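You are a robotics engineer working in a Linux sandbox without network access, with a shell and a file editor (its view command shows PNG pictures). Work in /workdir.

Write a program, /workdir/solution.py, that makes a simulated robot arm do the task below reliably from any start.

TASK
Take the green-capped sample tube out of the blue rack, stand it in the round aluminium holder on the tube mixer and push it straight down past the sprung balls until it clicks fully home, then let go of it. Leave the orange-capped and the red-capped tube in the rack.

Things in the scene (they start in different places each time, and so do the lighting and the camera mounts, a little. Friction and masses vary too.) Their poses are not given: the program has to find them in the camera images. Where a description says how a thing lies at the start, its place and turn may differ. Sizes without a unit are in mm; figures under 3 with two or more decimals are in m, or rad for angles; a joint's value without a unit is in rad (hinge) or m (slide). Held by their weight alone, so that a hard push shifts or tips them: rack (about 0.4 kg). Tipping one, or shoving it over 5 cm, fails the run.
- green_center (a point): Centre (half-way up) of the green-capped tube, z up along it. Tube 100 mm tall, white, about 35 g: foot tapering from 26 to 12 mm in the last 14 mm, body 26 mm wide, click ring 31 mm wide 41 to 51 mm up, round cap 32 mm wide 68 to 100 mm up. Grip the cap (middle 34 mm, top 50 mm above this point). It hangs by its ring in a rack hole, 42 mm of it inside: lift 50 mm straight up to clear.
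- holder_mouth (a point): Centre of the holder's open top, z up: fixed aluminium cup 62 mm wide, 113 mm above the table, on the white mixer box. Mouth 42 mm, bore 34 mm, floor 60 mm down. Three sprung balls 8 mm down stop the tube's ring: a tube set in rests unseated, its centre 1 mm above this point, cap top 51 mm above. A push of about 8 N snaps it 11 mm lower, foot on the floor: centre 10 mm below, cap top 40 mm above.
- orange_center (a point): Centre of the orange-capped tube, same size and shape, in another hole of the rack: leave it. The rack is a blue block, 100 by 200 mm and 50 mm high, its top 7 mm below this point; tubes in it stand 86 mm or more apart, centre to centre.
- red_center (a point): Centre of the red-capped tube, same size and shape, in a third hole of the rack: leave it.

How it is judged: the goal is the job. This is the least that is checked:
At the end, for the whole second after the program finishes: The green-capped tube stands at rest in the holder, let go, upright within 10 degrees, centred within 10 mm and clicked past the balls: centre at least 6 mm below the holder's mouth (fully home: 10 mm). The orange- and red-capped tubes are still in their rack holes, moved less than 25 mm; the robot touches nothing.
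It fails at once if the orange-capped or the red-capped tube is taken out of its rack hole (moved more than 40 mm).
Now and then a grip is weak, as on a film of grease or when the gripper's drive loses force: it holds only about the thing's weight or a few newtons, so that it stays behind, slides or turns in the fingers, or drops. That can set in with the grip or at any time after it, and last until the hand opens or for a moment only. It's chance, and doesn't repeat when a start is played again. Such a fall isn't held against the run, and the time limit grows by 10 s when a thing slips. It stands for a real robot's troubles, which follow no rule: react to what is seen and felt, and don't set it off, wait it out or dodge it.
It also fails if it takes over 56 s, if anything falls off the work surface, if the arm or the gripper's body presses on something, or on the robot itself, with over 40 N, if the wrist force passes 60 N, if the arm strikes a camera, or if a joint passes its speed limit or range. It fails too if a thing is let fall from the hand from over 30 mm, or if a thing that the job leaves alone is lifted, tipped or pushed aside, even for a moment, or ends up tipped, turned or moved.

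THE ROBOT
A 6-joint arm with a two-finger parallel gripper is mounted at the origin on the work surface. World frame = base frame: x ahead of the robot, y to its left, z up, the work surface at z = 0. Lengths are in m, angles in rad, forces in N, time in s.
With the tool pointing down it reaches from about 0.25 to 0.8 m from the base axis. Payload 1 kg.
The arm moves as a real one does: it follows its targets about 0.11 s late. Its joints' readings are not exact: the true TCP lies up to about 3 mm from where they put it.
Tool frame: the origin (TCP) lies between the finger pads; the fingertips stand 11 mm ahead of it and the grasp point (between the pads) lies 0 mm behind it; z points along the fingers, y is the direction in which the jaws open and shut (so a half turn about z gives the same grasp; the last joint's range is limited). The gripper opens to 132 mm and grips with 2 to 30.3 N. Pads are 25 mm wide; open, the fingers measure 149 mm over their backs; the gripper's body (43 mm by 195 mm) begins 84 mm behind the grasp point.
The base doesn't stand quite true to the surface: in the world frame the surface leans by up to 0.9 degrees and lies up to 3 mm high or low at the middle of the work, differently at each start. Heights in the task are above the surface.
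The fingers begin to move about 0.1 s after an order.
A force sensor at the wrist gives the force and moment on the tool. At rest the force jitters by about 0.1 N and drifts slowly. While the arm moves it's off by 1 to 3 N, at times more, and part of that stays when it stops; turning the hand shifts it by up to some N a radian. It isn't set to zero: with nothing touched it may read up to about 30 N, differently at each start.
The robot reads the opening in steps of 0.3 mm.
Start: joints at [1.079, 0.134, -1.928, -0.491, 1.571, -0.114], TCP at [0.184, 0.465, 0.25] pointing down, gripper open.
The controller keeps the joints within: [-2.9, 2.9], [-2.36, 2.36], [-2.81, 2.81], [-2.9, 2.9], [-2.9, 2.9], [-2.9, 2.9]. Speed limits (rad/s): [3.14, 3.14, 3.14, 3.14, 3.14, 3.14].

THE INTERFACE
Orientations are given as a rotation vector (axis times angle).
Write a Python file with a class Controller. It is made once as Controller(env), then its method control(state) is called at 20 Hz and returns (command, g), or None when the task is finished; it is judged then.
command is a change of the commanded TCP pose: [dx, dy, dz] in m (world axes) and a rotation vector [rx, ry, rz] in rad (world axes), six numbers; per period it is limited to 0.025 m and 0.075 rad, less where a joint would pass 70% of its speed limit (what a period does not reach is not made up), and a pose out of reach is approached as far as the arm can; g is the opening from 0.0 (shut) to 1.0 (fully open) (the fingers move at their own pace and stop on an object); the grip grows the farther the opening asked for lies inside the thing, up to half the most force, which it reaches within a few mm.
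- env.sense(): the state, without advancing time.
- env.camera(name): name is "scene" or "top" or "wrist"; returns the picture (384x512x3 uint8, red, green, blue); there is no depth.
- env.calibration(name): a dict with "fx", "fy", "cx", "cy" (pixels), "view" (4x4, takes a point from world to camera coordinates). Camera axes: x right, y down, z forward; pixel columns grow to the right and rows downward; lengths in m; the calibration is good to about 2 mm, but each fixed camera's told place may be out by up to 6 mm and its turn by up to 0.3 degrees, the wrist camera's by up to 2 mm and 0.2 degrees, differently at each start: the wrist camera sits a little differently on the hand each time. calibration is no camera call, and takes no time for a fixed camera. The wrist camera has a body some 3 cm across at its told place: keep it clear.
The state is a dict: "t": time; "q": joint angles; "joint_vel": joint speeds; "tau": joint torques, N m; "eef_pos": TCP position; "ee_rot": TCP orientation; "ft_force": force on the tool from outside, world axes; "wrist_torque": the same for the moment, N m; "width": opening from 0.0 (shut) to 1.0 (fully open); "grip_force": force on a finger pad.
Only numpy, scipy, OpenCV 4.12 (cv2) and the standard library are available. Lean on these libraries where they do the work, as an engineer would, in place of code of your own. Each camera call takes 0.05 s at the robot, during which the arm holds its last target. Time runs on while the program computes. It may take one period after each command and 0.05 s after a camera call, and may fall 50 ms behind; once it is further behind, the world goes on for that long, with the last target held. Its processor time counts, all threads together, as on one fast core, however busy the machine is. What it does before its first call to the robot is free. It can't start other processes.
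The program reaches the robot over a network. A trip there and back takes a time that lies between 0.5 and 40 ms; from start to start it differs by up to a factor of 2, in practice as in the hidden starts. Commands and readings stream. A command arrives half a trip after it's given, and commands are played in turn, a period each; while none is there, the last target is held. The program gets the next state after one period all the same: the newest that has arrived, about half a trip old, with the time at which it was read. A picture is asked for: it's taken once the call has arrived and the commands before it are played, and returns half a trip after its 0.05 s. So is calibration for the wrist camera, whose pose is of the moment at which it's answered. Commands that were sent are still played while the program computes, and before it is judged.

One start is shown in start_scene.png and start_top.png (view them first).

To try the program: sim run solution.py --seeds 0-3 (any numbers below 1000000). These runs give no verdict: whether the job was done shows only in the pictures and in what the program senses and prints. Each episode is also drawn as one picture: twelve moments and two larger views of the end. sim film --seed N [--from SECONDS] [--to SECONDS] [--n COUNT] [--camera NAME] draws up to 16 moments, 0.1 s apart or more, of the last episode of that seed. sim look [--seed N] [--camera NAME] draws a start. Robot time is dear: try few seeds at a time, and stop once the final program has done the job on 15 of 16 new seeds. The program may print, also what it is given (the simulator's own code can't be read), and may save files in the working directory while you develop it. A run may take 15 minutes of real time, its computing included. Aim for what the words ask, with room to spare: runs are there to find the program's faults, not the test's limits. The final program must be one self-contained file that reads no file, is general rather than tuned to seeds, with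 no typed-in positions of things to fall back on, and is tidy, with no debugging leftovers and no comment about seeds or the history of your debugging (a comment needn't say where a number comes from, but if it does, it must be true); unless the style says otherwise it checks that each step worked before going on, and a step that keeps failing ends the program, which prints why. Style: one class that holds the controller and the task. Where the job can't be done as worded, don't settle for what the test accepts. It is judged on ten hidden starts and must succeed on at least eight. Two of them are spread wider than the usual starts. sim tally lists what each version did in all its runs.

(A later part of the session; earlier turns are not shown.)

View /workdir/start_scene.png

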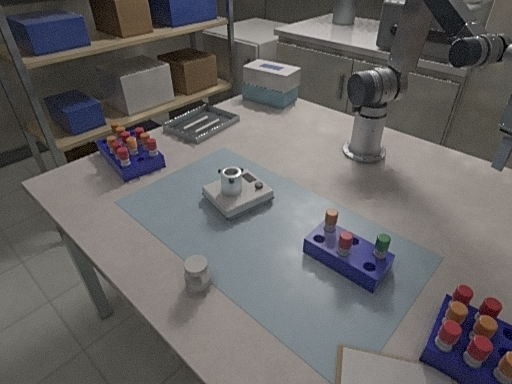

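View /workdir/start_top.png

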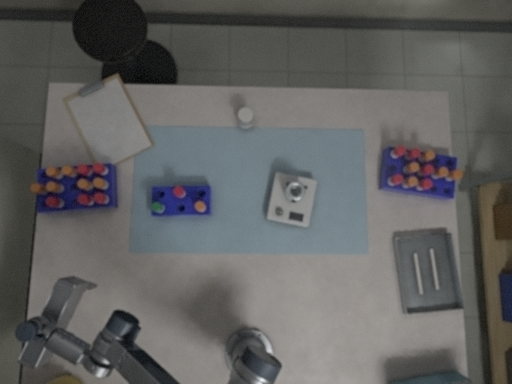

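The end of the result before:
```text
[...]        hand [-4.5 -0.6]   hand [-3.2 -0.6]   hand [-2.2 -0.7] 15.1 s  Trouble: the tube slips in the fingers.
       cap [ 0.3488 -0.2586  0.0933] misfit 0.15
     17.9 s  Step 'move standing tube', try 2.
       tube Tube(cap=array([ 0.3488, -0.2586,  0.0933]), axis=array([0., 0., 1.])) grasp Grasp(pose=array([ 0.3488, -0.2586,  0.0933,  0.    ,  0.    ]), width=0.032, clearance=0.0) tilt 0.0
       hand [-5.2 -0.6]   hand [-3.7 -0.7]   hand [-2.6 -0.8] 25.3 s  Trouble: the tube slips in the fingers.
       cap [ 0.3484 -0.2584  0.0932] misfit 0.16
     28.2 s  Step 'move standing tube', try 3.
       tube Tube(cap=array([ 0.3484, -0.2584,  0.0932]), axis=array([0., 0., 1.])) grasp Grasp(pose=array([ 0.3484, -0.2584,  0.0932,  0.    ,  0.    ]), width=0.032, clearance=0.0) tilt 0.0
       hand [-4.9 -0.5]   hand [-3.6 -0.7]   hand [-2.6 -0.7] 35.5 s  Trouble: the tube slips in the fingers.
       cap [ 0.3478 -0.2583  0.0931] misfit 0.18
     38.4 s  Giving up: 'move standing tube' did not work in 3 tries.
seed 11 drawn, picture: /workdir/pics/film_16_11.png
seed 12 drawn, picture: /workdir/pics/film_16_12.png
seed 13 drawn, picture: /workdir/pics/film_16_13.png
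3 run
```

```bash
cd /workdir; cat > ims.py <<'E'
import pickle,sys,cv2,numpy as np
import solution as S
ims=[]
for spec in sys.argv[1:]:
    k,a,b=spec.split(':'); rec,log=pickle.load(open(f'data/r_{k}.pkl','rb'))
    for t,n,v,st in rec:
        if float(a)<=t<=float(b):
            im=v[0][...,::-1].copy(); g=S.green_pixels(S.View(*v))
            if g is not None: cv2.polylines(im,[cv2.convexHull(g.astype(np.int32))],True,(0,0,255),1)
            ims.append(cv2.putText(im,'%s %.1f'%(k,t),(5,20),0,.7,(0,255,255),2))
while len(ims)%4: ims.append(ims[0]*0)
cv2.imwrite('m.png',np.vstack([np.hstack(ims[i:i+4]) for i in range(0,len(ims),4)]))
E
python3 ims.py 10459:9:14 17828:17:41; cp m.png m2.png; python3 ims.py 8746:15:56
```

View /workdir/m2.png

View /workdir/m.png

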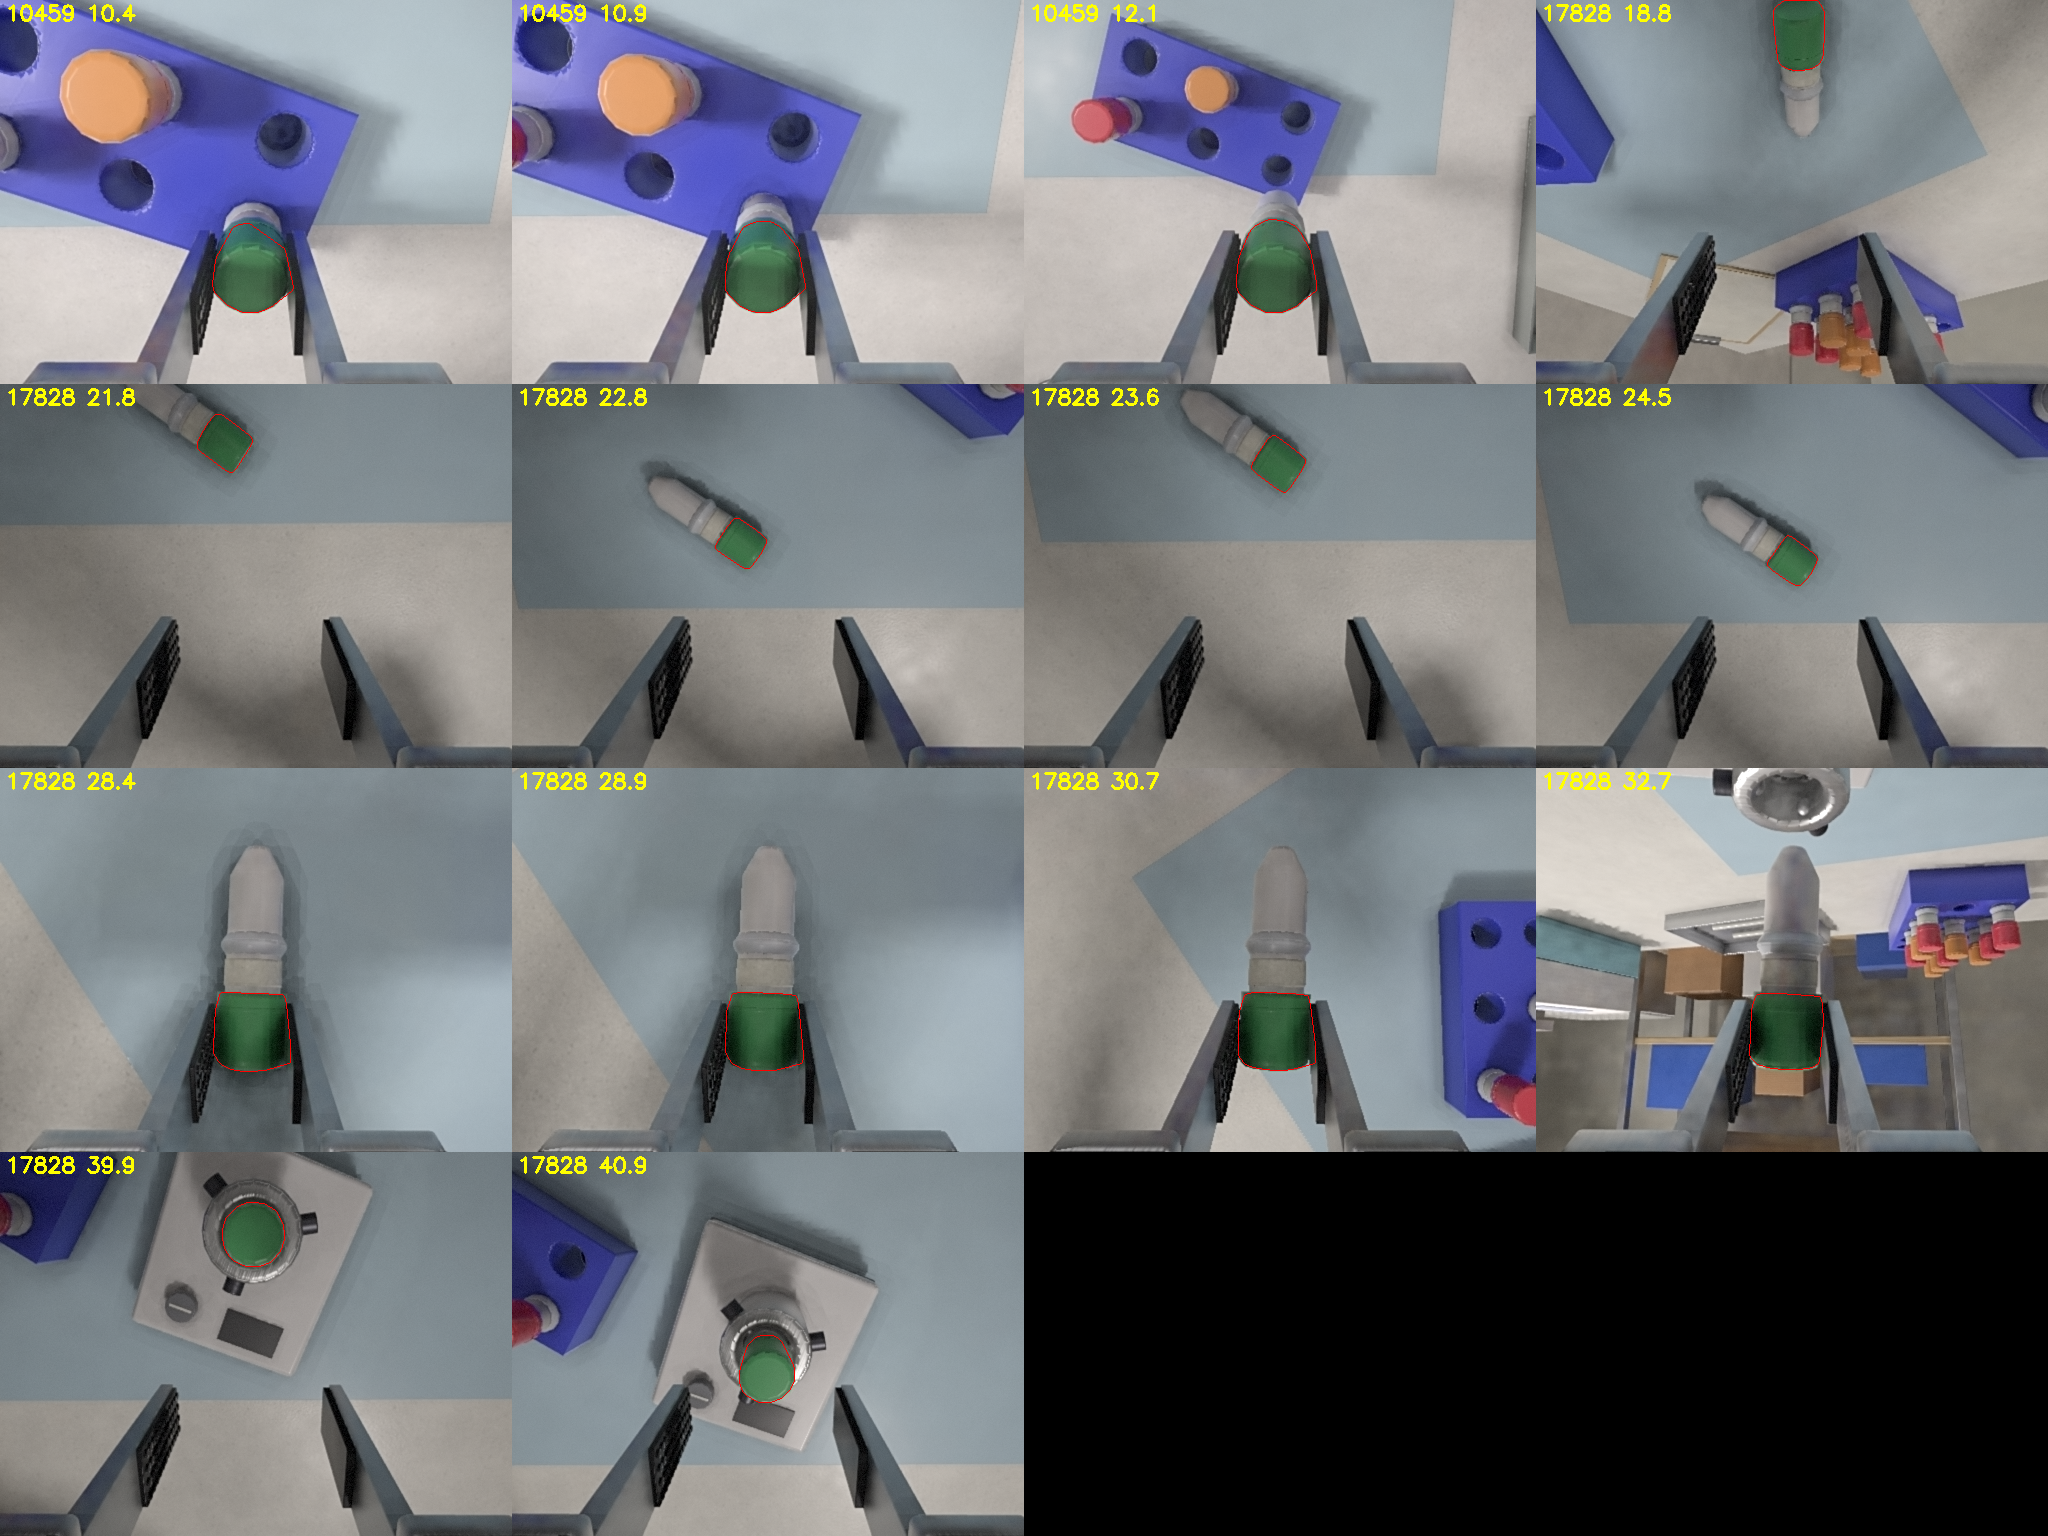

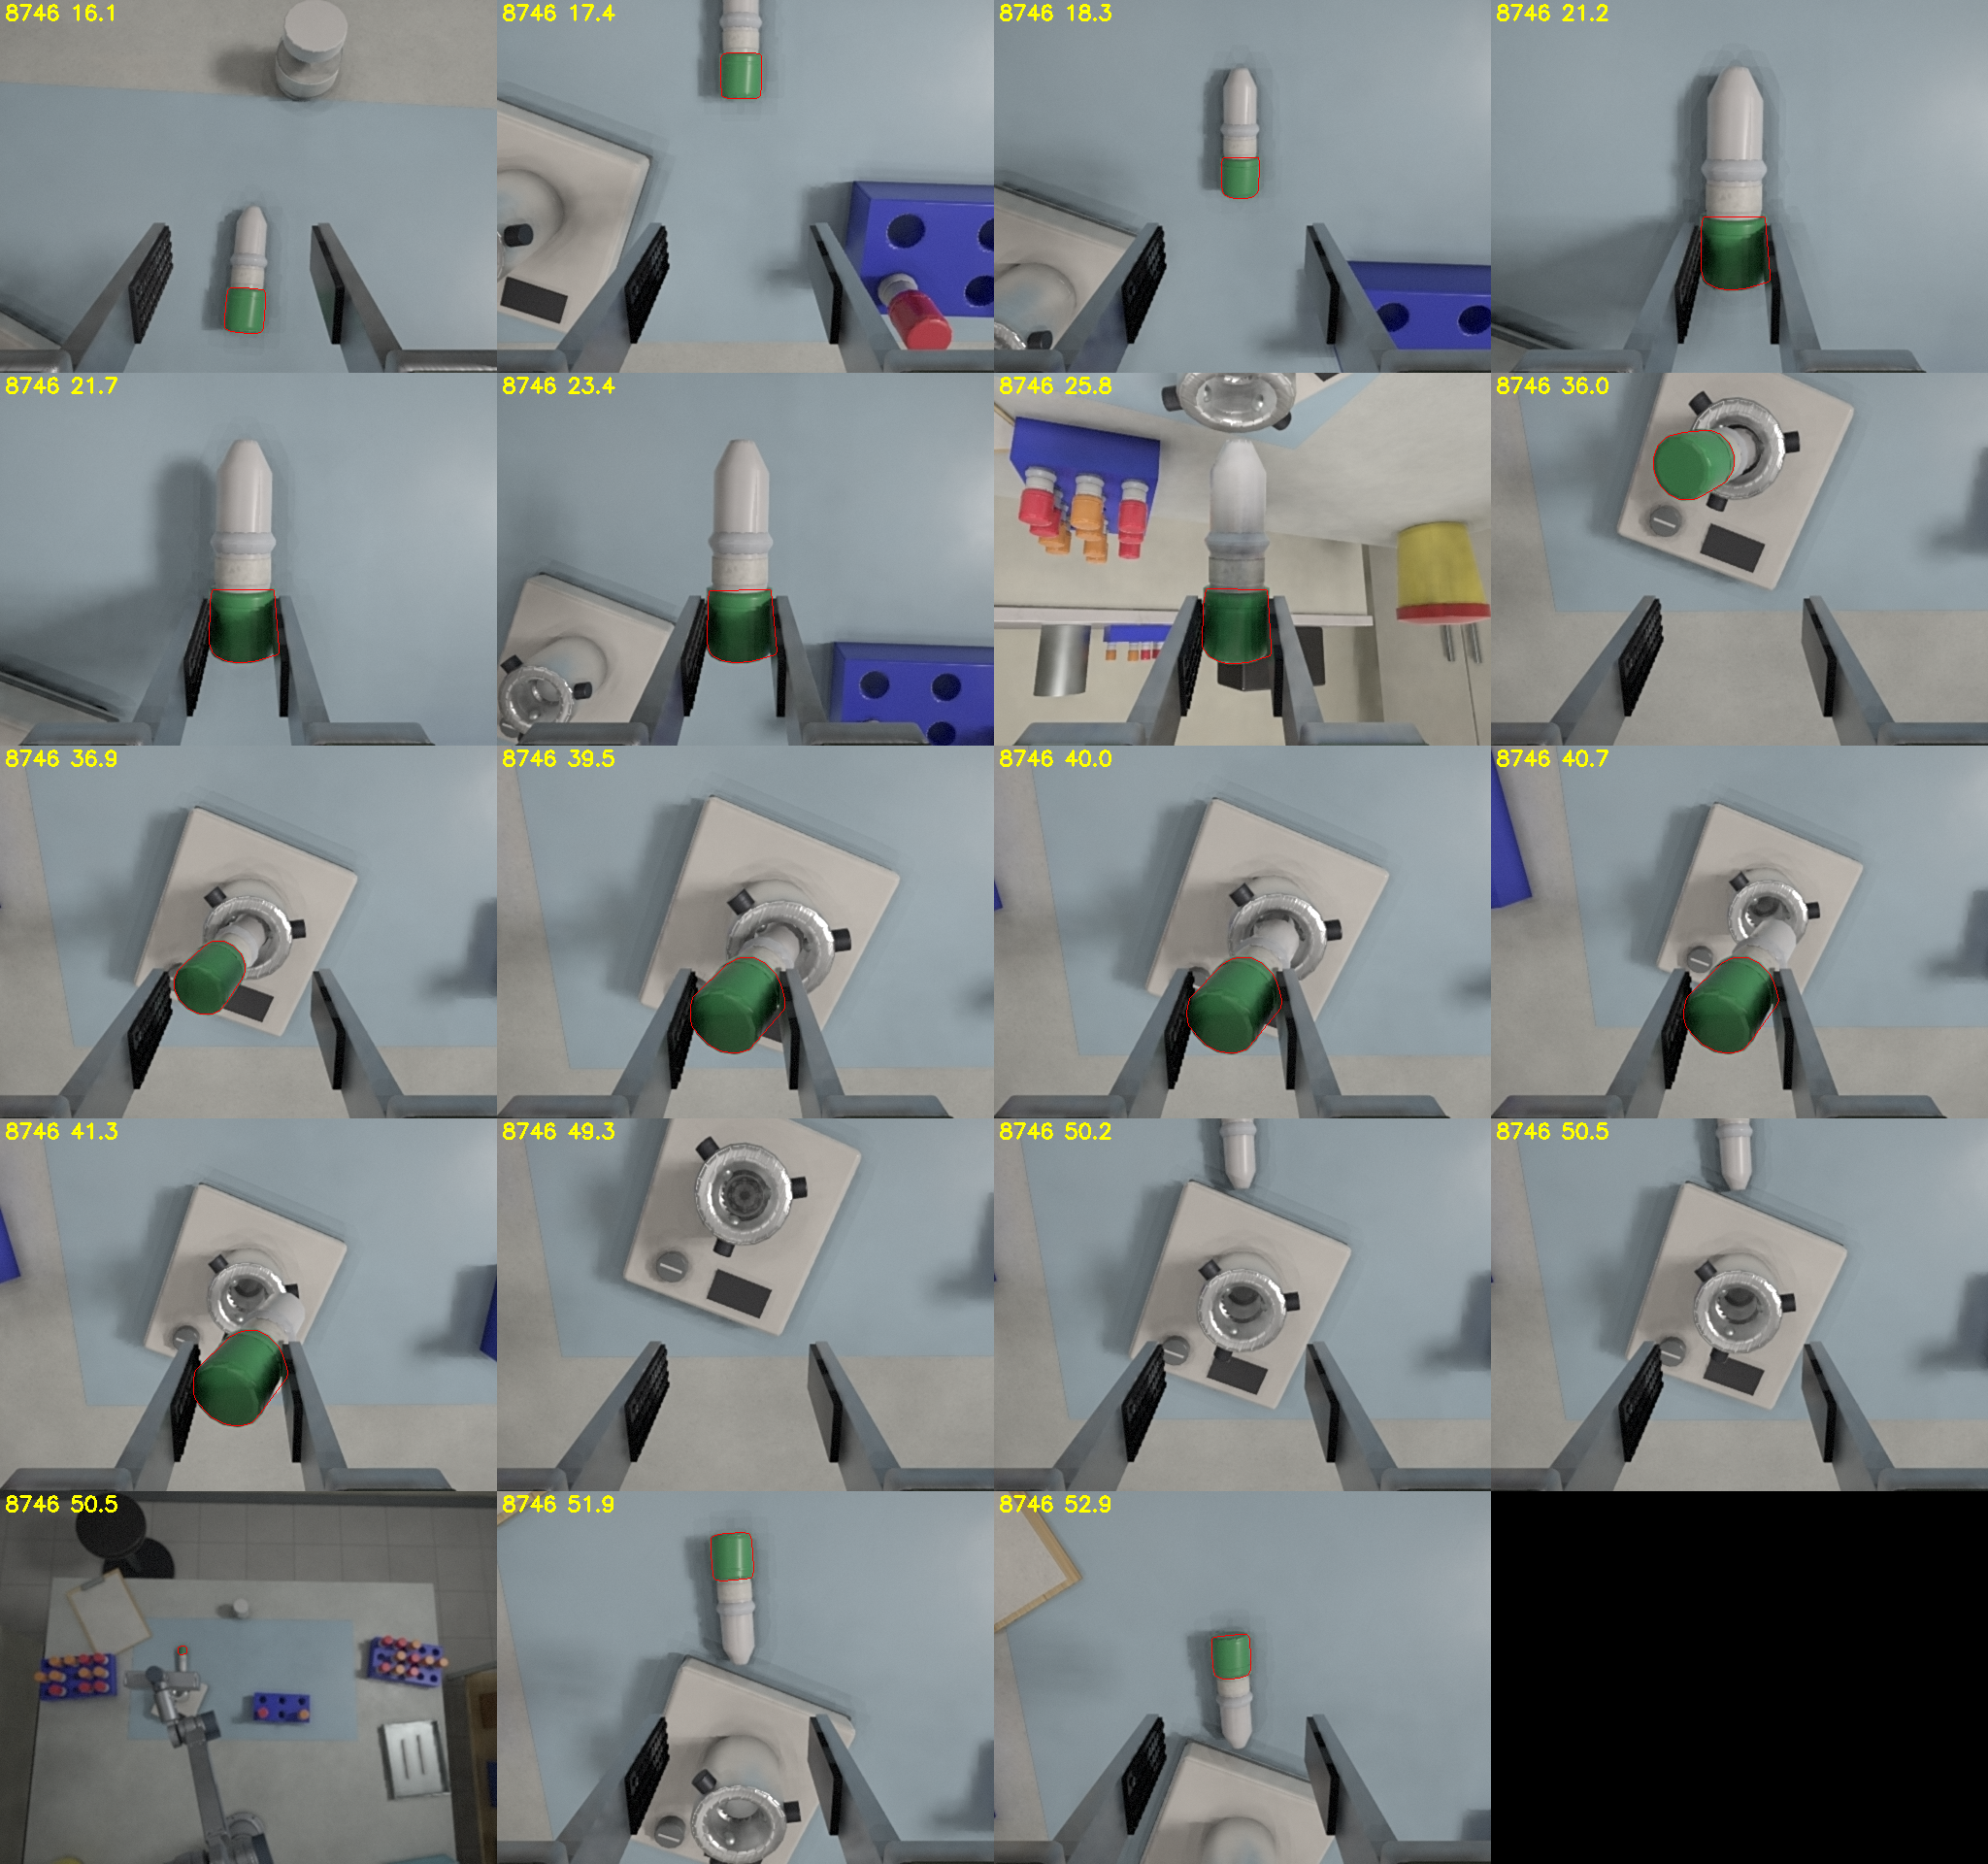

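```bash
cd /workdir; python3 - <<'E'
s=open('solution.py').read()
def rep(a,b):
    global s
    assert s.count(a)==1,(s.count(a),a); s=s.replace(a,b)
def between(a,b,new):
    global s
    i=s.index(a); j=s.index(b,i); s=s[:i]+new+s[j:]

between("def fit_fallen_axis","class Controller",'''def fit_fallen_axis(views, cap):
    """Foot-to-cap direction that best puts the tube's white body between two edges in the views."""
    heading, rise = np.radians(np.mgrid[0:360:2, -36:61:4]).reshape(2, -1)
    axes = np.c_[np.cos(heading) * np.cos(rise), np.sin(heading) * np.cos(rise), np.sin(rise)]
    axes = axes[cap[2] - CAP_TO_FOOT * axes[:, 2] > 0]
    spine = cap - np.array([0.020, 0.025, 0.030, 0.047, 0.052, 0.057, 0.062, 0.067])[:, None] * axes[:, None]
    score = np.zeros(len(axes))
    for view in views:
        image = cv2.GaussianBlur(view.image, (0, 0), 0.8).astype(np.float32)
        across = np.cross(axes, view.eye - cap)[:, None]
        across /= np.linalg.norm(across, axis=-1, keepdims=True)
        inner, outer = BODY_RADIUS - 0.0012, BODY_RADIUS + 0.0012
        middle, *flanks = (cv2.remap(image, project(view, spine + offset * across).astype(np.float32),
                                     None, cv2.INTER_LINEAR) for offset in (0, inner, outer, -inner, -outer))
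        for inside, outside in (flanks[:2], flanks[2:]):
            step = np.linalg.norm(inside - outside, axis=-1)
            score += np.mean(step / (step + 25), axis=1)
        score += np.mean(middle.min(axis=-1) - 2 * np.ptp(middle, axis=-1), axis=1) / 255
    return axes[score.argmax()]


def fit_fallen_tube(views, patches, guess):
    """The tube's place and direction, and the misfit between the views."""
    axis = fit_fallen_axis(views[:2], guess)
    across = np.cross(UP, axis) / np.hypot(*axis[:2])
    # The body hides part of the cap, so the green patch is a poor guide along the tube.
    weights = np.array([across, 0.1 * np.cross(UP, across)])

    def misfit(cap):
        return np.concatenate([weights @ (on_level(view, patch.mean(axis=0), cap[2]) - cap)
                               for view, patch in zip(views, patches)])

    fit = least_squares(misfit, guess)
    return Tube(fit.x, fit_fallen_axis(views, fit.x)), np.abs(fit.fun).max()


''')

between("    def look_twice","    def find_holder",'''    def look_from(self, pose):
        yield from self.move(pose)
        yield from self.settle()
        return self.look("wrist")

    def look_twice(self, point, height):
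        """Two wrist pictures: one with the camera over the point, one with the fingers over it."""
        over = np.r_[point[:2], height, 0, 0]
        aside = over - [CAMERA_OFFSET, 0, 0, 0, 0]
        if not reachable(aside):
            aside = over + [CAMERA_OFFSET, 0, 0, 0, 0]
        return [(yield from self.look_from(aside)), (yield from self.look_from(over))]

''')
rep('''            yield from self.move(np.r_[place[0] - 0.03, place[1], CARRY_HEIGHT, 0, 0])
            yield from self.settle()
            [(self.mouth, score)] = find_circles(self.look("wrist"), place,''','''            view = yield from self.look_from(np.r_[place[0] - 0.03, place[1], CARRY_HEIGHT, 0, 0])
            [(self.mouth, score)] = find_circles(view, place,''')

between("    def spot_cap","    # Moving",'''    def spot_cap(self, cameras, height):
        """Rough place of a green cap at this height, from the first camera that sees it, or None."""
        for name in cameras:
            view = self.look(name)
            patch = green_pixels(view)
            if patch is not None:
                return on_level(view, patch.mean(axis=0), height)
        return None

    def find_tube(self, guess):
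        """Measure the tube with the wrist camera, searching for it first if need be."""
        for _ in range(2 * TRIES):
            if guess is None:
                yield from self.settle()
                guess = self.spot_cap(("wrist", "top", "scene"), CAP_RADIUS)
            if guess is None:
                yield from self.move(self.lookout)
                continue
            tube, guess = yield from self.measure_tube(guess)
            if tube is not None:
                return tube
        raise RuntimeError("the green-capped tube was not found at rest")

    def measure_tube(self, guess):
        """The tube if it is seen well and at rest near the guess, and a better guess if there is one."""
        near_holder = np.linalg.norm(guess[:2] - self.mouth[:2]) < 0.15 and guess[2] > self.mouth[2]
        views = yield from self.look_twice(guess, self.mouth[2] + 0.085 if near_holder else VIEW_HEIGHT)
        patches = [green_pixels(view) for view in views]
        if any(patch is None for patch in patches):
            return None, None
        centres = [patch.mean(axis=0) for patch in patches]
        centre = triangulate(views, centres)
        if np.linalg.norm(project(views[1], centre) - centres[1]) > 3 or not -0.01 < centre[2] < 0.2:
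            return None, None
        if np.linalg.norm(centre[:2] - guess[:2]) > 0.035 or any(patch.min() == 0 for patch in patches):
            return None, centre
        cap, misfit = fit_standing_cap(views, patches, centre)
        off_centre = np.linalg.norm(cap[:2] - self.mouth[:2])
        if cap[2] > self.mouth[2] + CAP_RADIUS and CENTRED < off_centre < 0.05:
            # A tube that leans in the holder crosses the holder's axis a little below the mouth.
            axis = centre - self.mouth + 0.012 * UP
            return Tube(centre, axis / np.linalg.norm(axis)), centre
        if misfit < 0.0009 and cap[2] > RACK_HEIGHT + CAP_RADIUS:
            return Tube(cap, UP), cap
        views.append((yield from self.look_from(self.pose + [0, np.copysign(0.08, guess[1] - self.mouth[1]), 0, 0, 0])))
        patches.append(green_pixels(views[-1]))
        if patches[-1] is None:
            return None, None
        tube, misfit = fit_fallen_tube(views, patches, centre)
        return (tube, tube.cap) if misfit < 0.002 else (None, None)

    def held_cap(self):
        """The held cap's sideways offset from the TCP, and the picture row of its top edge."""
        view = self.look("wrist")
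        patch = green_pixels(view)
        if patch is None:
            self.held = None
            raise RuntimeError("the tube is not in the hand")
        ray = orientation(self.pose).inv().apply(np.linalg.solve(view.matrix[:, :3], [*patch.mean(axis=0), 1]))
        return self.camera_mount[1] - ray[1] * self.camera_mount[2] / ray[2], patch[:, 1].max()

''')
rep('self.spot_cap(("top", "scene"))','self.spot_cap(("top", "scene"), RACK_HEIGHT + CAP_OVER_RACK)')
rep("SEATED_TOLERANCE = 0.0045\n","SEATED_TOLERANCE = 0.0045\nCENTRED = 0.009\n")
rep("if np.hypot(*offset[:2]) < 0.012 and offset[2] > CAP_RADIUS:","if np.hypot(*offset[:2]) <= CENTRED and offset[2] > CAP_RADIUS:")
rep("elif tube.axis[2] > 0.95:","elif tube.axis[2] == 1:")
rep('''        gripped_at = self.cap_in_hand()
''','''        _, first_row = self.held_cap()
''')
rep('''            if np.linalg.norm(self.cap_in_hand() - gripped_at) > 0.002 or self.state["grip_force"] < FIRM_GRIP:
''','''            _, row = self.held_cap()
            if abs(row - first_row) > 4 or self.state["grip_force"] < FIRM_GRIP:
''')
between('''        # The jaws have centred''','''        yield from self.set_down(grasp.pose)
        raise RuntimeError("the tube's foot''','''        # The jaws have centred the tube, so a sideways offset seen now is the camera's own error.
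        sideways_offset, _ = self.held_cap()
        hover[:3] -= orientation(hover).apply([0, np.clip(sideways_offset, -0.004, 0.004), 0])
        # If the foot meets the rim, the tube has turned in the fingers: try leaning either way.
        for pose in filter(reachable, (hover + [0, 0, 0, 0, lean] for lean in (0, 0.17, -0.17))):
            yield from self.move(pose)
            yield from self.settle()
            free_force = self.state["ft_force"]
            if (yield from self.descend(self.mouth[2] + CAP_TO_FOOT - 0.018, TOUCH_FORCE, free_force)):
                return (yield from self.push_home(free_force))
            yield from self.move(pose)
''')
rep('''            sideways = np.arctan2(self.mouth[1], self.mouth[0]) + np.array([-1, 1]) * np.pi / 2
            hover[3] = min(sideways,''','''            tangents = np.arctan2(self.mouth[1], self.mouth[0]) + np.array([-1, 1]) * np.pi / 2
            hover[3] = min(tangents,''')
rep('''        for tilt in (-lean / 2, np.radians(60) - lean):
''','''        for tilt in -np.minimum(lean, np.radians([45, 37, 28])):
''')
rep('''            if room > 0.003 and reachable(pose) and reachable(np.r_[pose[:2], CARRY_HEIGHT, pose[3:]]):
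''','''            lifted = np.r_[pose[:2], CARRY_HEIGHT, pose[3:]]
            if room > 0.003 and lean + tilt < np.radians(65) and reachable(pose) and reachable(lifted):
''')
between("    def settle","    def move(",'''    def settle(self):
        """Wait for the arm to stop, and make up any motion that its speed limits have cut off."""
        yield from self.wait(0.25)
        for _ in range(10):
            if np.abs(self.state["joint_vel"]).max() < 0.01:
                break
            yield from self.wait(PERIOD)
        shift = self.pose[:3] - self.state["eef_pos"]
        turn = (orientation(self.pose) * Rotation.from_rotvec(self.state["ee_rot"]).inv()).as_rotvec()
        if np.linalg.norm(shift) > 0.04:
            raise RuntimeError("the arm does not follow its target")
        if np.linalg.norm(shift) > 0.004 or np.linalg.norm(turn) > 0.025:
            for _ in range(8):
                yield np.r_[shift, turn] / 8, self.opening / JAW_SPAN
            yield from self.wait(0.3)

''')
rep("np.linalg.norm(change[3:]) / 0.85,","np.hypot(change[3], 1.5 * change[4]) / 0.85,")
open('solution.py','w').write(s)

w=open('wrap.py').read()
w=w[:w.index('_ci=Base')]+'''_ci=Base.held_cap
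def _c(s):
    r=_ci(s); print('   hand %.1f %d'%(r[0]*1e3,r[1]),end=''); return r
Base.held_cap=_c
_ff=fit_fallen_tube
def fit_fallen_tube(*a):
    r=_ff(*a); print('   fallen',r[0].cap,'az %.0f el %.0f'%(np.degrees(np.arctan2(r[0].axis[1],r[0].axis[0])),np.degrees(np.arcsin(r[0].axis[2]))),'misfit %.2f'%(r[1]*1e3)); return r
'''
open('wrap.py','w').write(w)
E
(cat solution.py wrap.py; echo "SALT=0;TIGHT=False"; cat topple.py) > dev.py; sim run dev.py --seeds 11-13
```

```text
seed 11: ran (42.88 s, 0.05 s of it while the program computed)
  peaks (forces smoothed over 0.04 s; joint_speed as a share of its limit): {'wrist_N': 20.05, 'joint_speed': 0.39}
  printed:
    key 17828
       circ 0.89   circ 0.69   circ 0.54   circ 0.49   circ 0.52   circ 0.51  4.8 s  The holder's mouth is at [ 0.492  -0.1349  0.1109].
       cap [0.585  0.1648 0.0898] misfit 0.16
      7.3 s  Step 'move standing tube', try 1.
       laying at [ 0.414   0.2366  0.075  -2.2133  0.6   ]
       hand 0.5 311   hand 0.5 311   hand 1.0 311   test detour 6.2 s
     17.7 s  Trouble: TEST topple.
       cap [0.3876 0.2133 0.0032] misfit 1.58
       fallen [0.3865 0.2122 0.0129] az -132 el 4 misfit 0.20
     23.6 s  Step 'move fallen tube', try 1.
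       tube Tube(cap=array([0.3865, 0.2122, 0.0129]), axis=array([-0.6675, -0.7413,  0.0698])) grasp Grasp(pose=array([ 0.3865,  0.2122,  0.0164,  0.8378, -0.4887]), width=0.032, clearance=np.float64(0.020856360310664457)) tilt 1.0122909661567112
       hand 0.9 297   hand 1.3 296   hand 1.0 295   hand 0.8 295   cap [ 0.4903 -0.1367  0.1338] misfit 0.28
     41.5 s  The cap's top is 38.8 mm above the mouth.
     41.5 s  Done: the tube is home and let go.
seed 12: ran (37.92 s, 0.05 s of it while the program computed)
  peaks (forces smoothed over 0.04 s; joint_speed as a share of its limit): {'wrist_N': 24.29, 'joint_speed': 0.48}
  printed:
    key 8746
       circ 0.79   circ 0.64   circ 0.48   circ 0.54   circ 0.5   circ 0.55  3.9 s  The holder's mouth is at [0.4902 0.2273 0.1151].
       cap [ 0.4717 -0.1346  0.0938] misfit 0.27
      6.6 s  Step 'move standing tube', try 1.
       laying at [ 0.6127  0.0604  0.075   0.072  -0.6   ]
       hand -0.2 312   hand -0.1 311   hand -0.0 313   test detour 4.2 s
     15.0 s  Trouble: TEST topple.
       cap [0.5871 0.0602 0.0167] misfit 1.40
       fallen [0.5856 0.0605 0.0227] az 180 el 4 misfit 0.18
     19.3 s  Step 'move fallen tube', try 1.
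       tube Tube(cap=array([0.5856, 0.0605, 0.0227]), axis=array([-0.9976,  0.    ,  0.0698])) grasp Grasp(pose=array([ 0.5856,  0.0605,  0.0262, -0.    , -0.4887]), width=0.032, clearance=np.float64(0.030654381602812954)) tilt 1.0122909661567112
       hand 0.6 298   hand 0.6 298   hand 0.7 298   hand 0.5 300   cap [0.4895 0.2307 0.1368] misfit 0.24
     36.6 s  The cap's top is 37.7 mm above the mouth.
     36.6 s  Done: the tube is home and let go.
seed 13: ran (39.95 s, 0.05 s of it while the program computed)
  peaks (forces smoothed over 0.04 s; joint_speed as a share of its limit): {'wrist_N': 21.22, 'joint_speed': 0.48}
  printed:
    key 10459
       circ 0.95   circ 0.68   circ 0.5   circ 0.48   circ 0.54   circ 0.53  4.3 s  The holder's mouth is at [0.547  0.2159 0.116 ].
       cap [ 0.3493 -0.2587  0.0938] misfit 0.16
      7.7 s  Step 'move standing tube', try 1.
       laying at [ 0.5764 -0.0449  0.075  -0.273  -0.6   ]
       hand 0.6 312   hand 0.6 312   hand 0.7 312   test detour 4.4 s
     16.4 s  Trouble: TEST topple.
       cap [ 0.5539 -0.0393  0.0139] misfit 1.40
       fallen [ 0.552  -0.0391  0.0193] az 166 el 4 misfit 0.22
     20.9 s  Step 'move fallen tube', try 1.
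       tube Tube(cap=array([ 0.552 , -0.0391,  0.0193]), axis=array([-0.9679,  0.2413,  0.0698])) grasp Grasp(pose=array([ 0.552 , -0.0391,  0.0229, -0.2443, -0.4887]), width=0.032, clearance=np.float64(0.02727881792290801)) tilt 1.0122909661567112
       hand 0.9 300   hand 1.0 298   hand 0.9 297   hand 1.7 299   cap [0.5463 0.2177 0.1369] misfit 0.27
     38.6 s  The cap's top is 36.9 mm above the mouth.
     38.6 s  Done: the tube is home and let go.
seed 11 drawn, picture: /workdir/pics/film_19_11.png
seed 12 drawn, picture: /workdir/pics/film_19_12.png
seed 13 drawn, picture: /workdir/pics/film_19_13.png
3 run
```

View /workdir/pics/film_19_12.png

```bash
cd /workdir; python3 tr.py 8746 26 34.5 3; python3 tr.py 17828 32.5 39 3
```

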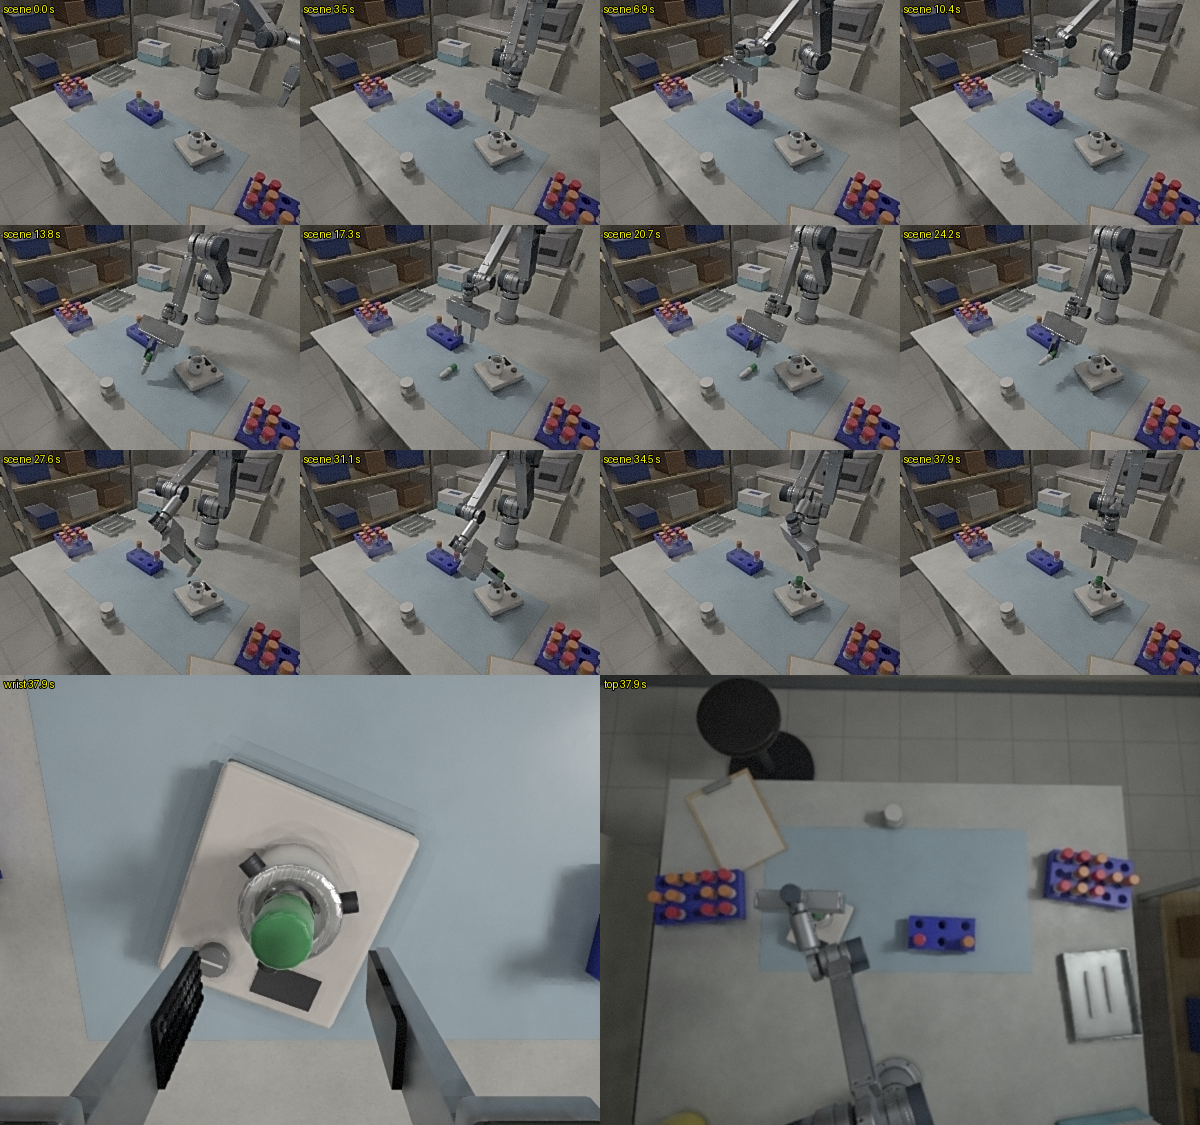

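```text
26.01 [ 570.    87.6  230.  -188.  -240.4] [ 4.8 -8.3 -0.3] [0. 0. 0.] w 31.4 g 15.1
26.16 [ 564.2   97.8  230.  -258.8 -146.9] [ 5.5 -9.6 -0.2] [1.6 0.3 1. ] w 31.4 g 15.1
26.31 [ 557.7  109.   230.  -337.1  -43.5] [  6.2 -11.    0.1] [-0.8  1.8  0.6] w 31.4 g 15.1
26.46 [ 550.8  121.1  230.  -421.2   67.6] [  6.9 -11.7   3.6] [-0.7  1.5  0.4] w 31.4 g 15.1
26.61 [ 543.5  133.8  230.  -508.9  183.4] [  7.4 -12.2   4.5] [1.  1.1 2.1] w 31.4 g 15.1
26.76 [ 536.2  146.6  230.  -598.   301.1] [  7.2 -11.3   4.4] [ 1.8  1.2 -0.1] w 31.4 g 15.1
26.91 [ 528.9  159.3  230.  -686.4  417.8] [ 6.6 -9.1  4.3] [ 1.7 -0.5  1.7] w 31.4 g 15.1
27.06 [ 521.8  171.6  230.  -771.9  530.8] [ 6.2 -8.5  4.2] [1.6 1.  2.5] w 31.4 g 15.1
27.21 [ 515.2  183.2  230.  -852.4  637. ] [ 5.7 -8.   4.1] [-0.5  0.   1.8] w 31.4 g 15.1
27.36 [ 509.1  193.8  230.  -925.9  734.1] [ 6.2 -7.   5.2] [0.9 0.9 0. ] w 31.4 g 15.1
27.51 [ 503.8  203.1  230.  -990.6  819.5] [ 6.7 -5.8  6.6] [0.2 1.3 0.5] w 31.4 g 15.1
27.66 [  499.3   210.9   230.  -1044.9   891.2] [ 5.5 -4.5  5.3] [-0.6  1.1 -0.3] w 31.4 g 15.1
27.81 [  495.8   217.    230.  -1087.4   947.4] [ 4.3 -2.9  3.1] [-0.8  0.2  0.9] w 31.4 g 15.1
27.96 [  493.3   221.3   230.  -1117.2   986.7] [ 2.3 -1.1  2. ] [-0.5 -0.3  2.1] w 31.4 g 15.1
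28.11 [  492.    223.7   230.  -1133.4  1008.2] [1.3 0.6 1.9] [0.6 0.4 0.8] w 31.4 g 15.1
28.26 [  491.7   224.1   230.  -1136.5  1012.3] [0.1 1.1 1. ] [0.6 0.5 1.5] w 31.4 g 15.1
28.41 [  491.7   224.1   230.  -1136.5  1012.3] [0.1 0.7 0.8] [0.9 0.5 1.1] w 31.4 g 15.1
28.62 [  492.2   224.3   230.  -1136.5  1012.3] [-0.2  0.1  0.7] [0.6 0.4 0.9] w 31.4 g 15.1
28.77 [  492.2   224.3   230.  -1136.5  1012.3] [-0.2  0.1  0.7] [0.7 0.5 1.2] w 31.4 g 15.1
28.92 [  492.2   224.3   226.  -1136.5  1012.3] [-0.1  0.1  4.8] [0.7 0.4 1.2] w 31.4 g 15.1
29.07 [  492.2   224.3   220.  -1136.5  1012.3] [0.9 0.1 9.6] [1.1 0.2 1.6] w 31.4 g 15.1
29.22 [  492.2   224.3   214.  -1136.5  1012.3] [0.3 0.1 7.9] [-0.2 -0.3  1.4] w 31.4 g 15.1
29.37 [  492.2   224.3   208.  -1136.5  1012.3] [0.2 0.1 6.8] [0.8 0.4 1.2] w 31.4 g 15.1
29.52 [  492.2   224.3   202.  -1136.5  1012.3] [0.2 0.1 6.6] [0.3 0.4 1.4] w 31.4 g 15.1
29.67 [  492.2   224.3   196.  -1136.5  1012.3] [0.2 0.1 6.5] [ 0.7 -0.2  0.3] w 31.4 g 15.1
29.82 [  492.2   224.3   190.  -1136.5  1012.3] [0.2 0.1 6.4] [0.5 0.3 1.5] w 31.4 g 15.1
29.97 [  492.2   224.3   184.  -1136.5  1012.3] [0.1 0.1 6.4] [ 1.1 -0.3  1.3] w 31.4 g 15.1
30.12 [  492.2   224.3   179.8 -1136.5  1012.3] [0.1 0.1 4.6] [0.4 0.7 0.6] w 31.4 g 15.1
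30.27 [  492.2   224.3   176.1 -1136.5  1012.3] [0.2 0.1 4.2] [1.2 0.3 0.5] w 31.4 g 15.1
30.42 [  492.2   224.3   172.3 -1136.5  1012.3] [0.5 0.2 4.5] [ 1.  -0.4  1.8] w 31.4 g 15.0
30.57 [  492.2   224.3   168.6 -1136.5  1012.3] [0.4 0.1 4.4] [ 1.5 -0.4  1. ] w 31.4 g 15.0
30.72 [  492.2   224.3   164.8 -1136.5  1012.3] [0.4 0.1 4.4] [2.  0.4 1.4] w 31.4 g 15.0
30.87 [  492.2   224.3   161.1 -1136.5  1012.3] [0.4 0.1 4.4] [2.7 0.7 1.1] w 31.4 g 15.0
31.02 [  492.2   224.3   157.3 -1136.5  1012.3] [0.6 0.2 4.6] [3.  0.8 1.7] w 31.4 g 15.0
31.17 [  492.3   224.3   153.6 -1136.5  1012.3] [0.5 0.2 4.6] [3.9 1.1 2.3] w 31.4 g 15.0
31.32 [  492.6   224.3   149.8 -1136.5  1012.3] [0.3 0.2 4.6] [4.1 0.7 2.6] w 31.4 g 15.0
31.47 [  492.7   224.2   146.7 -1136.5  1012.3] [0.9 0.4 4.7] [ 1.2 -2.6 10.9] w 31.4 g 15.1
31.62 [  492.7   224.    143.7 -1136.5  1012.3] [0.7 0.6 4.4] [ 2.  -3.4  8.4] w 31.4 g 15.1
31.77 [  492.9   224.    140.  -1136.5  1012.3] [-0.1  0.5  4.1] [ 5.1 -1.   1.6] w 31.4 g 15.1
31.92 [  493.1   224.    136.6 -1136.5  1012.3] [0.  0.6 4.1] [ 2.  -1.4  9.8] w 31.4 g 15.1
32.07 [  493.1   224.    136.2 -1136.5  1012.3] [1.  1.1 3.9] [-7.  -2.5 25.5] w 31.4 g 15.5
32.22 [  493.1   224.    136.2 -1136.5  1012.3] [1.3 1.2 3.8] [-5.1 -1.6 23.1] w 31.4 g 15.4
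32.37 [  493.1   224.    136.2 -1136.5  1012.3] [-1.1  0.3 -0. ] [0.2 0.  1. ] w 46.4 g 0.0
32.52 [  493.1   224.    136.2 -1136.5  1012.3] [-1.5  0.3 -1.1] [0.7 0.2 1.1] w 54.9 g 0.0
32.67 [  493.1   224.    141.4 -1136.5  1012.3] [-1.5  0.3 -6.3] [0.7 0.4 1.2] w 55.5 g 0.0
32.82 [  493.1   224.    164.1 -1136.5  1012.3] [ -3.7   0.2 -27.1] [0.7 0.  0.4] w 55.5 g 0.0
32.97 [  493.1   224.    190.  -1136.5  1012.3] [ -3.1   0.3 -30.4] [-1.   0.8  1.4] w 55.5 g 0.0
33.12 [  493.1   224.    201.2 -1136.5  1012.3] [ -1.8   0.3 -15.2] [0.9 1.2 2.2] w 55.5 g 0.0
33.27 [  492.2   224.    201.2 -1124.1  1001.2] [-0.   0.3 -2.5] [0.1 0.6 2.4] w 55.5 g 0.0
33.42 [  489.6   224.1   201.2 -1087.4   968.5] [ 2.2 -1.7 -1.9] [-0.2  0.4  1.7] w 65.4 g 0.0
33.57 [  485.4   224.3   201.1 -1028.    915.6] [ 4.6 -2.4 -0.8] [-0.   0.1  0.3] w 66.0 g 0.0
33.72 [ 479.9  224.5  201.  -948.5  844.8] [ 6.1 -2.  -0.5] [0.3 1.6 1.1] w 66.0 g 0.0
33.87 [ 473.1  224.8  200.9 -852.4  759.2] [ 7.1 -2.  -0.5] [ 2.4 -0.8  1.5] w 66.0 g 0.0
34.02 [ 465.5  225.1  200.8 -743.9  662.6] [ 7.5 -2.1 -0.6] [0.1 0.1 0.4] w 66.0 g 0.0
34.17 [ 457.3  225.5  200.7 -627.7  559.1] [10.8 -1.6  2. ] [1.2 0.7 1.4] w 66.0 g 0.0
34.32 [ 449.   225.8  200.6 -508.9  453.2] [11.  -1.4  2. ] [0.1 0.7 2.4] w 66.0 g 0.0
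34.47 [ 440.8  226.2  200.5 -392.7  349.7] [10.8 -1.2  2.1] [-0.5  1.2  1.7] w 66.0 g 0.0
32.52 [ 489.8 -121.5  230.  1289.6  968.6] [-4.7 12.9  2.4] [0. 0. 0.] w 31.4 g 15.1
32.67 [ 492.2 -129.   230.  1299.7 1001.3] [-2.9  8.2  2.7] [ 0.4 -1.2  0.7] w 31.4 g 15.1
32.82 [ 492.9 -131.5  230.  1303.1 1012.3] [-0.4  3.1  2.9] [ 0.9 -0.3  1. ] w 31.4 g 15.1
32.97 [ 492.9 -131.5  230.  1303.1 1012.3] [0.8 0.4 2.2] [0.8 0.2 1.1] w 31.4 g 15.1
33.12 [ 492.9 -131.5  230.  1303.1 1012.3] [1.  0.2 1.9] [0.3 0.1 1.6] w 31.4 g 15.1
33.27 [ 492.6 -131.4  230.  1303.1 1012.3] [0.8 0.1 1.1] [0.7 0.1 1.4] w 31.4 g 15.1
33.48 [ 492.2 -131.3  230.  1303.1 1012.3] [0.6 0.  0.4] [1.  0.4 1.2] w 31.4 g 15.1
33.62 [ 492.2 -131.3  230.  1303.1 1012.3] [ 0.   0.  -0.2] [0.9 0.2 1.3] w 31.4 g 15.1
33.77 [ 492.2 -131.3  224.  1303.1 1012.3] [0.3 0.  5.9] [0.5 0.2 1.3] w 31.4 g 15.1
33.92 [ 492.2 -131.3  218.  1303.1 1012.3] [0.2 0.  7.3] [0.9 0.  2.1] w 31.4 g 15.1
34.08 [ 492.2 -131.3  212.  1303.1 1012.3] [-0.   0.   6.5] [ 0.8 -0.8  0.9] w 31.4 g 15.1
34.23 [ 492.2 -131.3  206.  1303.1 1012.3] [0.1 0.  6.4] [ 0.2 -0.3  1.4] w 31.4 g 15.1
34.38 [ 492.2 -131.3  200.  1303.1 1012.3] [0.1 0.  6.4] [ 0.5 -0.3  2. ] w 31.4 g 15.1
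34.52 [ 492.2 -131.3  194.  1303.1 1012.3] [0.1 0.  6.4] [-0.1  0.3  2.3] w 31.4 g 15.1
34.67 [ 492.2 -131.3  188.  1303.1 1012.3] [0.1 0.  6.4] [0.1 0.5 1.1] w 31.4 g 15.1
34.83 [ 492.2 -131.3  182.  1303.1 1012.3] [0.1 0.  6.4] [1.3 0.3 2. ] w 31.4 g 15.1
34.98 [ 492.2 -131.3  176.9 1303.1 1012.3] [0.1 0.  5.4] [1.4 0.4 1.5] w 31.4 g 15.1
35.12 [ 492.2 -131.3  173.2 1303.1 1012.3] [-0.  -0.   4.1] [0.8 0.2 2. ] w 31.4 g 15.1
35.27 [ 492.2 -131.3  169.4 1303.1 1012.3] [ 0.1 -0.   4.3] [ 0.8 -0.2  2. ] w 31.4 g 15.1
35.42 [ 492.2 -131.3  165.7 1303.1 1012.3] [ 0.2 -0.   4.4] [ 0.3 -0.5  1.1] w 31.4 g 15.1
35.58 [ 492.2 -131.3  161.9 1303.1 1012.3] [ 0.2 -0.   4.4] [ 1.1 -0.1  1.2] w 31.4 g 15.1
35.73 [ 492.2 -131.3  158.2 1303.1 1012.3] [ 0.3 -0.   4.5] [ 1.1 -0.2  2.9] w 31.4 g 15.1
35.88 [ 492.2 -131.3  154.4 1303.1 1012.3] [ 0.3 -0.   4.5] [ 2.  -1.3  2.6] w 31.4 g 15.1
36.02 [ 492.2 -131.3  150.7 1303.1 1012.3] [ 0.4 -0.1  4.5] [ 2.4 -1.8  2.7] w 31.4 g 15.1
36.17 [ 492.2 -131.3  147.  1303.1 1012.3] [ 0.7 -0.2  5. ] [ 2.7 -2.2  4.9] w 31.4 g 15.1
36.33 [ 492.2 -131.3  143.6 1303.1 1012.3] [ 1.  -0.3  5.3] [0.8 0.8 4.7] w 31.4 g 15.1
36.48 [ 492.3 -131.4  140.2 1303.1 1012.3] [ 0.3 -0.1  4.5] [ 4.3 -2.8  2.7] w 31.7 g 15.1
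36.62 [ 492.6 -131.4  136.4 1303.1 1012.3] [ 0.1 -0.1  4.5] [ 4.5 -2.2  3. ] w 31.7 g 15.1
36.77 [ 492.6 -131.4  134.9 1303.1 1012.3] [ 1.5 -0.7  4.9] [-1.5 -0.5 18.6] w 31.4 g 15.1
36.92 [ 492.6 -131.4  134.9 1303.1 1012.3] [ 2.1 -0.9  4.6] [-0.1 -0.8 18.2] w 31.4 g 15.2
37.08 [ 492.6 -131.4  134.9 1303.1 1012.3] [ 2.3 -1.   4.6] [-1.2 -0.2 19.9] w 31.4 g 15.2
37.23 [ 492.6 -131.4  134.9 1303.1 1012.3] [-1.   0.4 -0.9] [0.7 0.2 1.9] w 52.2 g 0.0
37.38 [ 492.6 -131.4  134.9 1303.1 1012.3] [-1.1  0.4 -1.2] [ 0.8 -0.1  2. ] w 55.2 g 0.0
37.52 [ 492.6 -131.4  146.1 1303.1 1012.3] [ -1.4   0.3 -12.5] [ 0.6 -0.2  1.8] w 55.5 g 0.0
37.67 [ 492.6 -131.4  172.  1303.1 1012.3] [ -4.3   0.4 -31.3] [ 0.3  0.2 -0.5] w 55.5 g 0.0
37.83 [ 492.6 -131.4  194.7 1303.1 1012.3] [ -3.1   0.3 -27.6] [0.2 0.9 0.5] w 55.5 g 0.0
37.98 [ 492.5 -131.4  199.9 1301.7 1011.2] [-2.   0.3 -9.3] [0.4 0.2 2.6] w 55.5 g 0.0
38.12 [ 491.3 -131.5  199.8 1280.9  995. ] [-0.1  0.4 -1.9] [0.7 0.  1.4] w 60.3 g 0.0
38.27 [ 488.6 -131.6  199.7 1235.9  960.1] [ 1.8  2.3 -1.9] [0.3 0.2 1.1] w 65.7 g 0.0
38.42 [ 484.6 -131.8  199.5 1168.5  907.7] [ 3.9  1.9 -0.5] [ 0.9 -1.4  1.4] w 66.0 g 0.0
38.58 [ 479.4 -132.   199.2 1081.2  839.9] [ 5.1  1.7 -0.3] [ 1.3 -0.1  2.1] w 66.0 g 0.0
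38.73 [ 473.2 -132.3  198.9  977.3  759.2] [ 6.3  1.8 -0.2] [ 0.4 -2.2  1.4] w 66.0 g 0.0
38.88 [ 466.3 -132.6  198.6  861.   668.8] [ 7.1  1.7 -0. ] [ 1.3 -1.5  1.6] w 66.0 g 0.0
```

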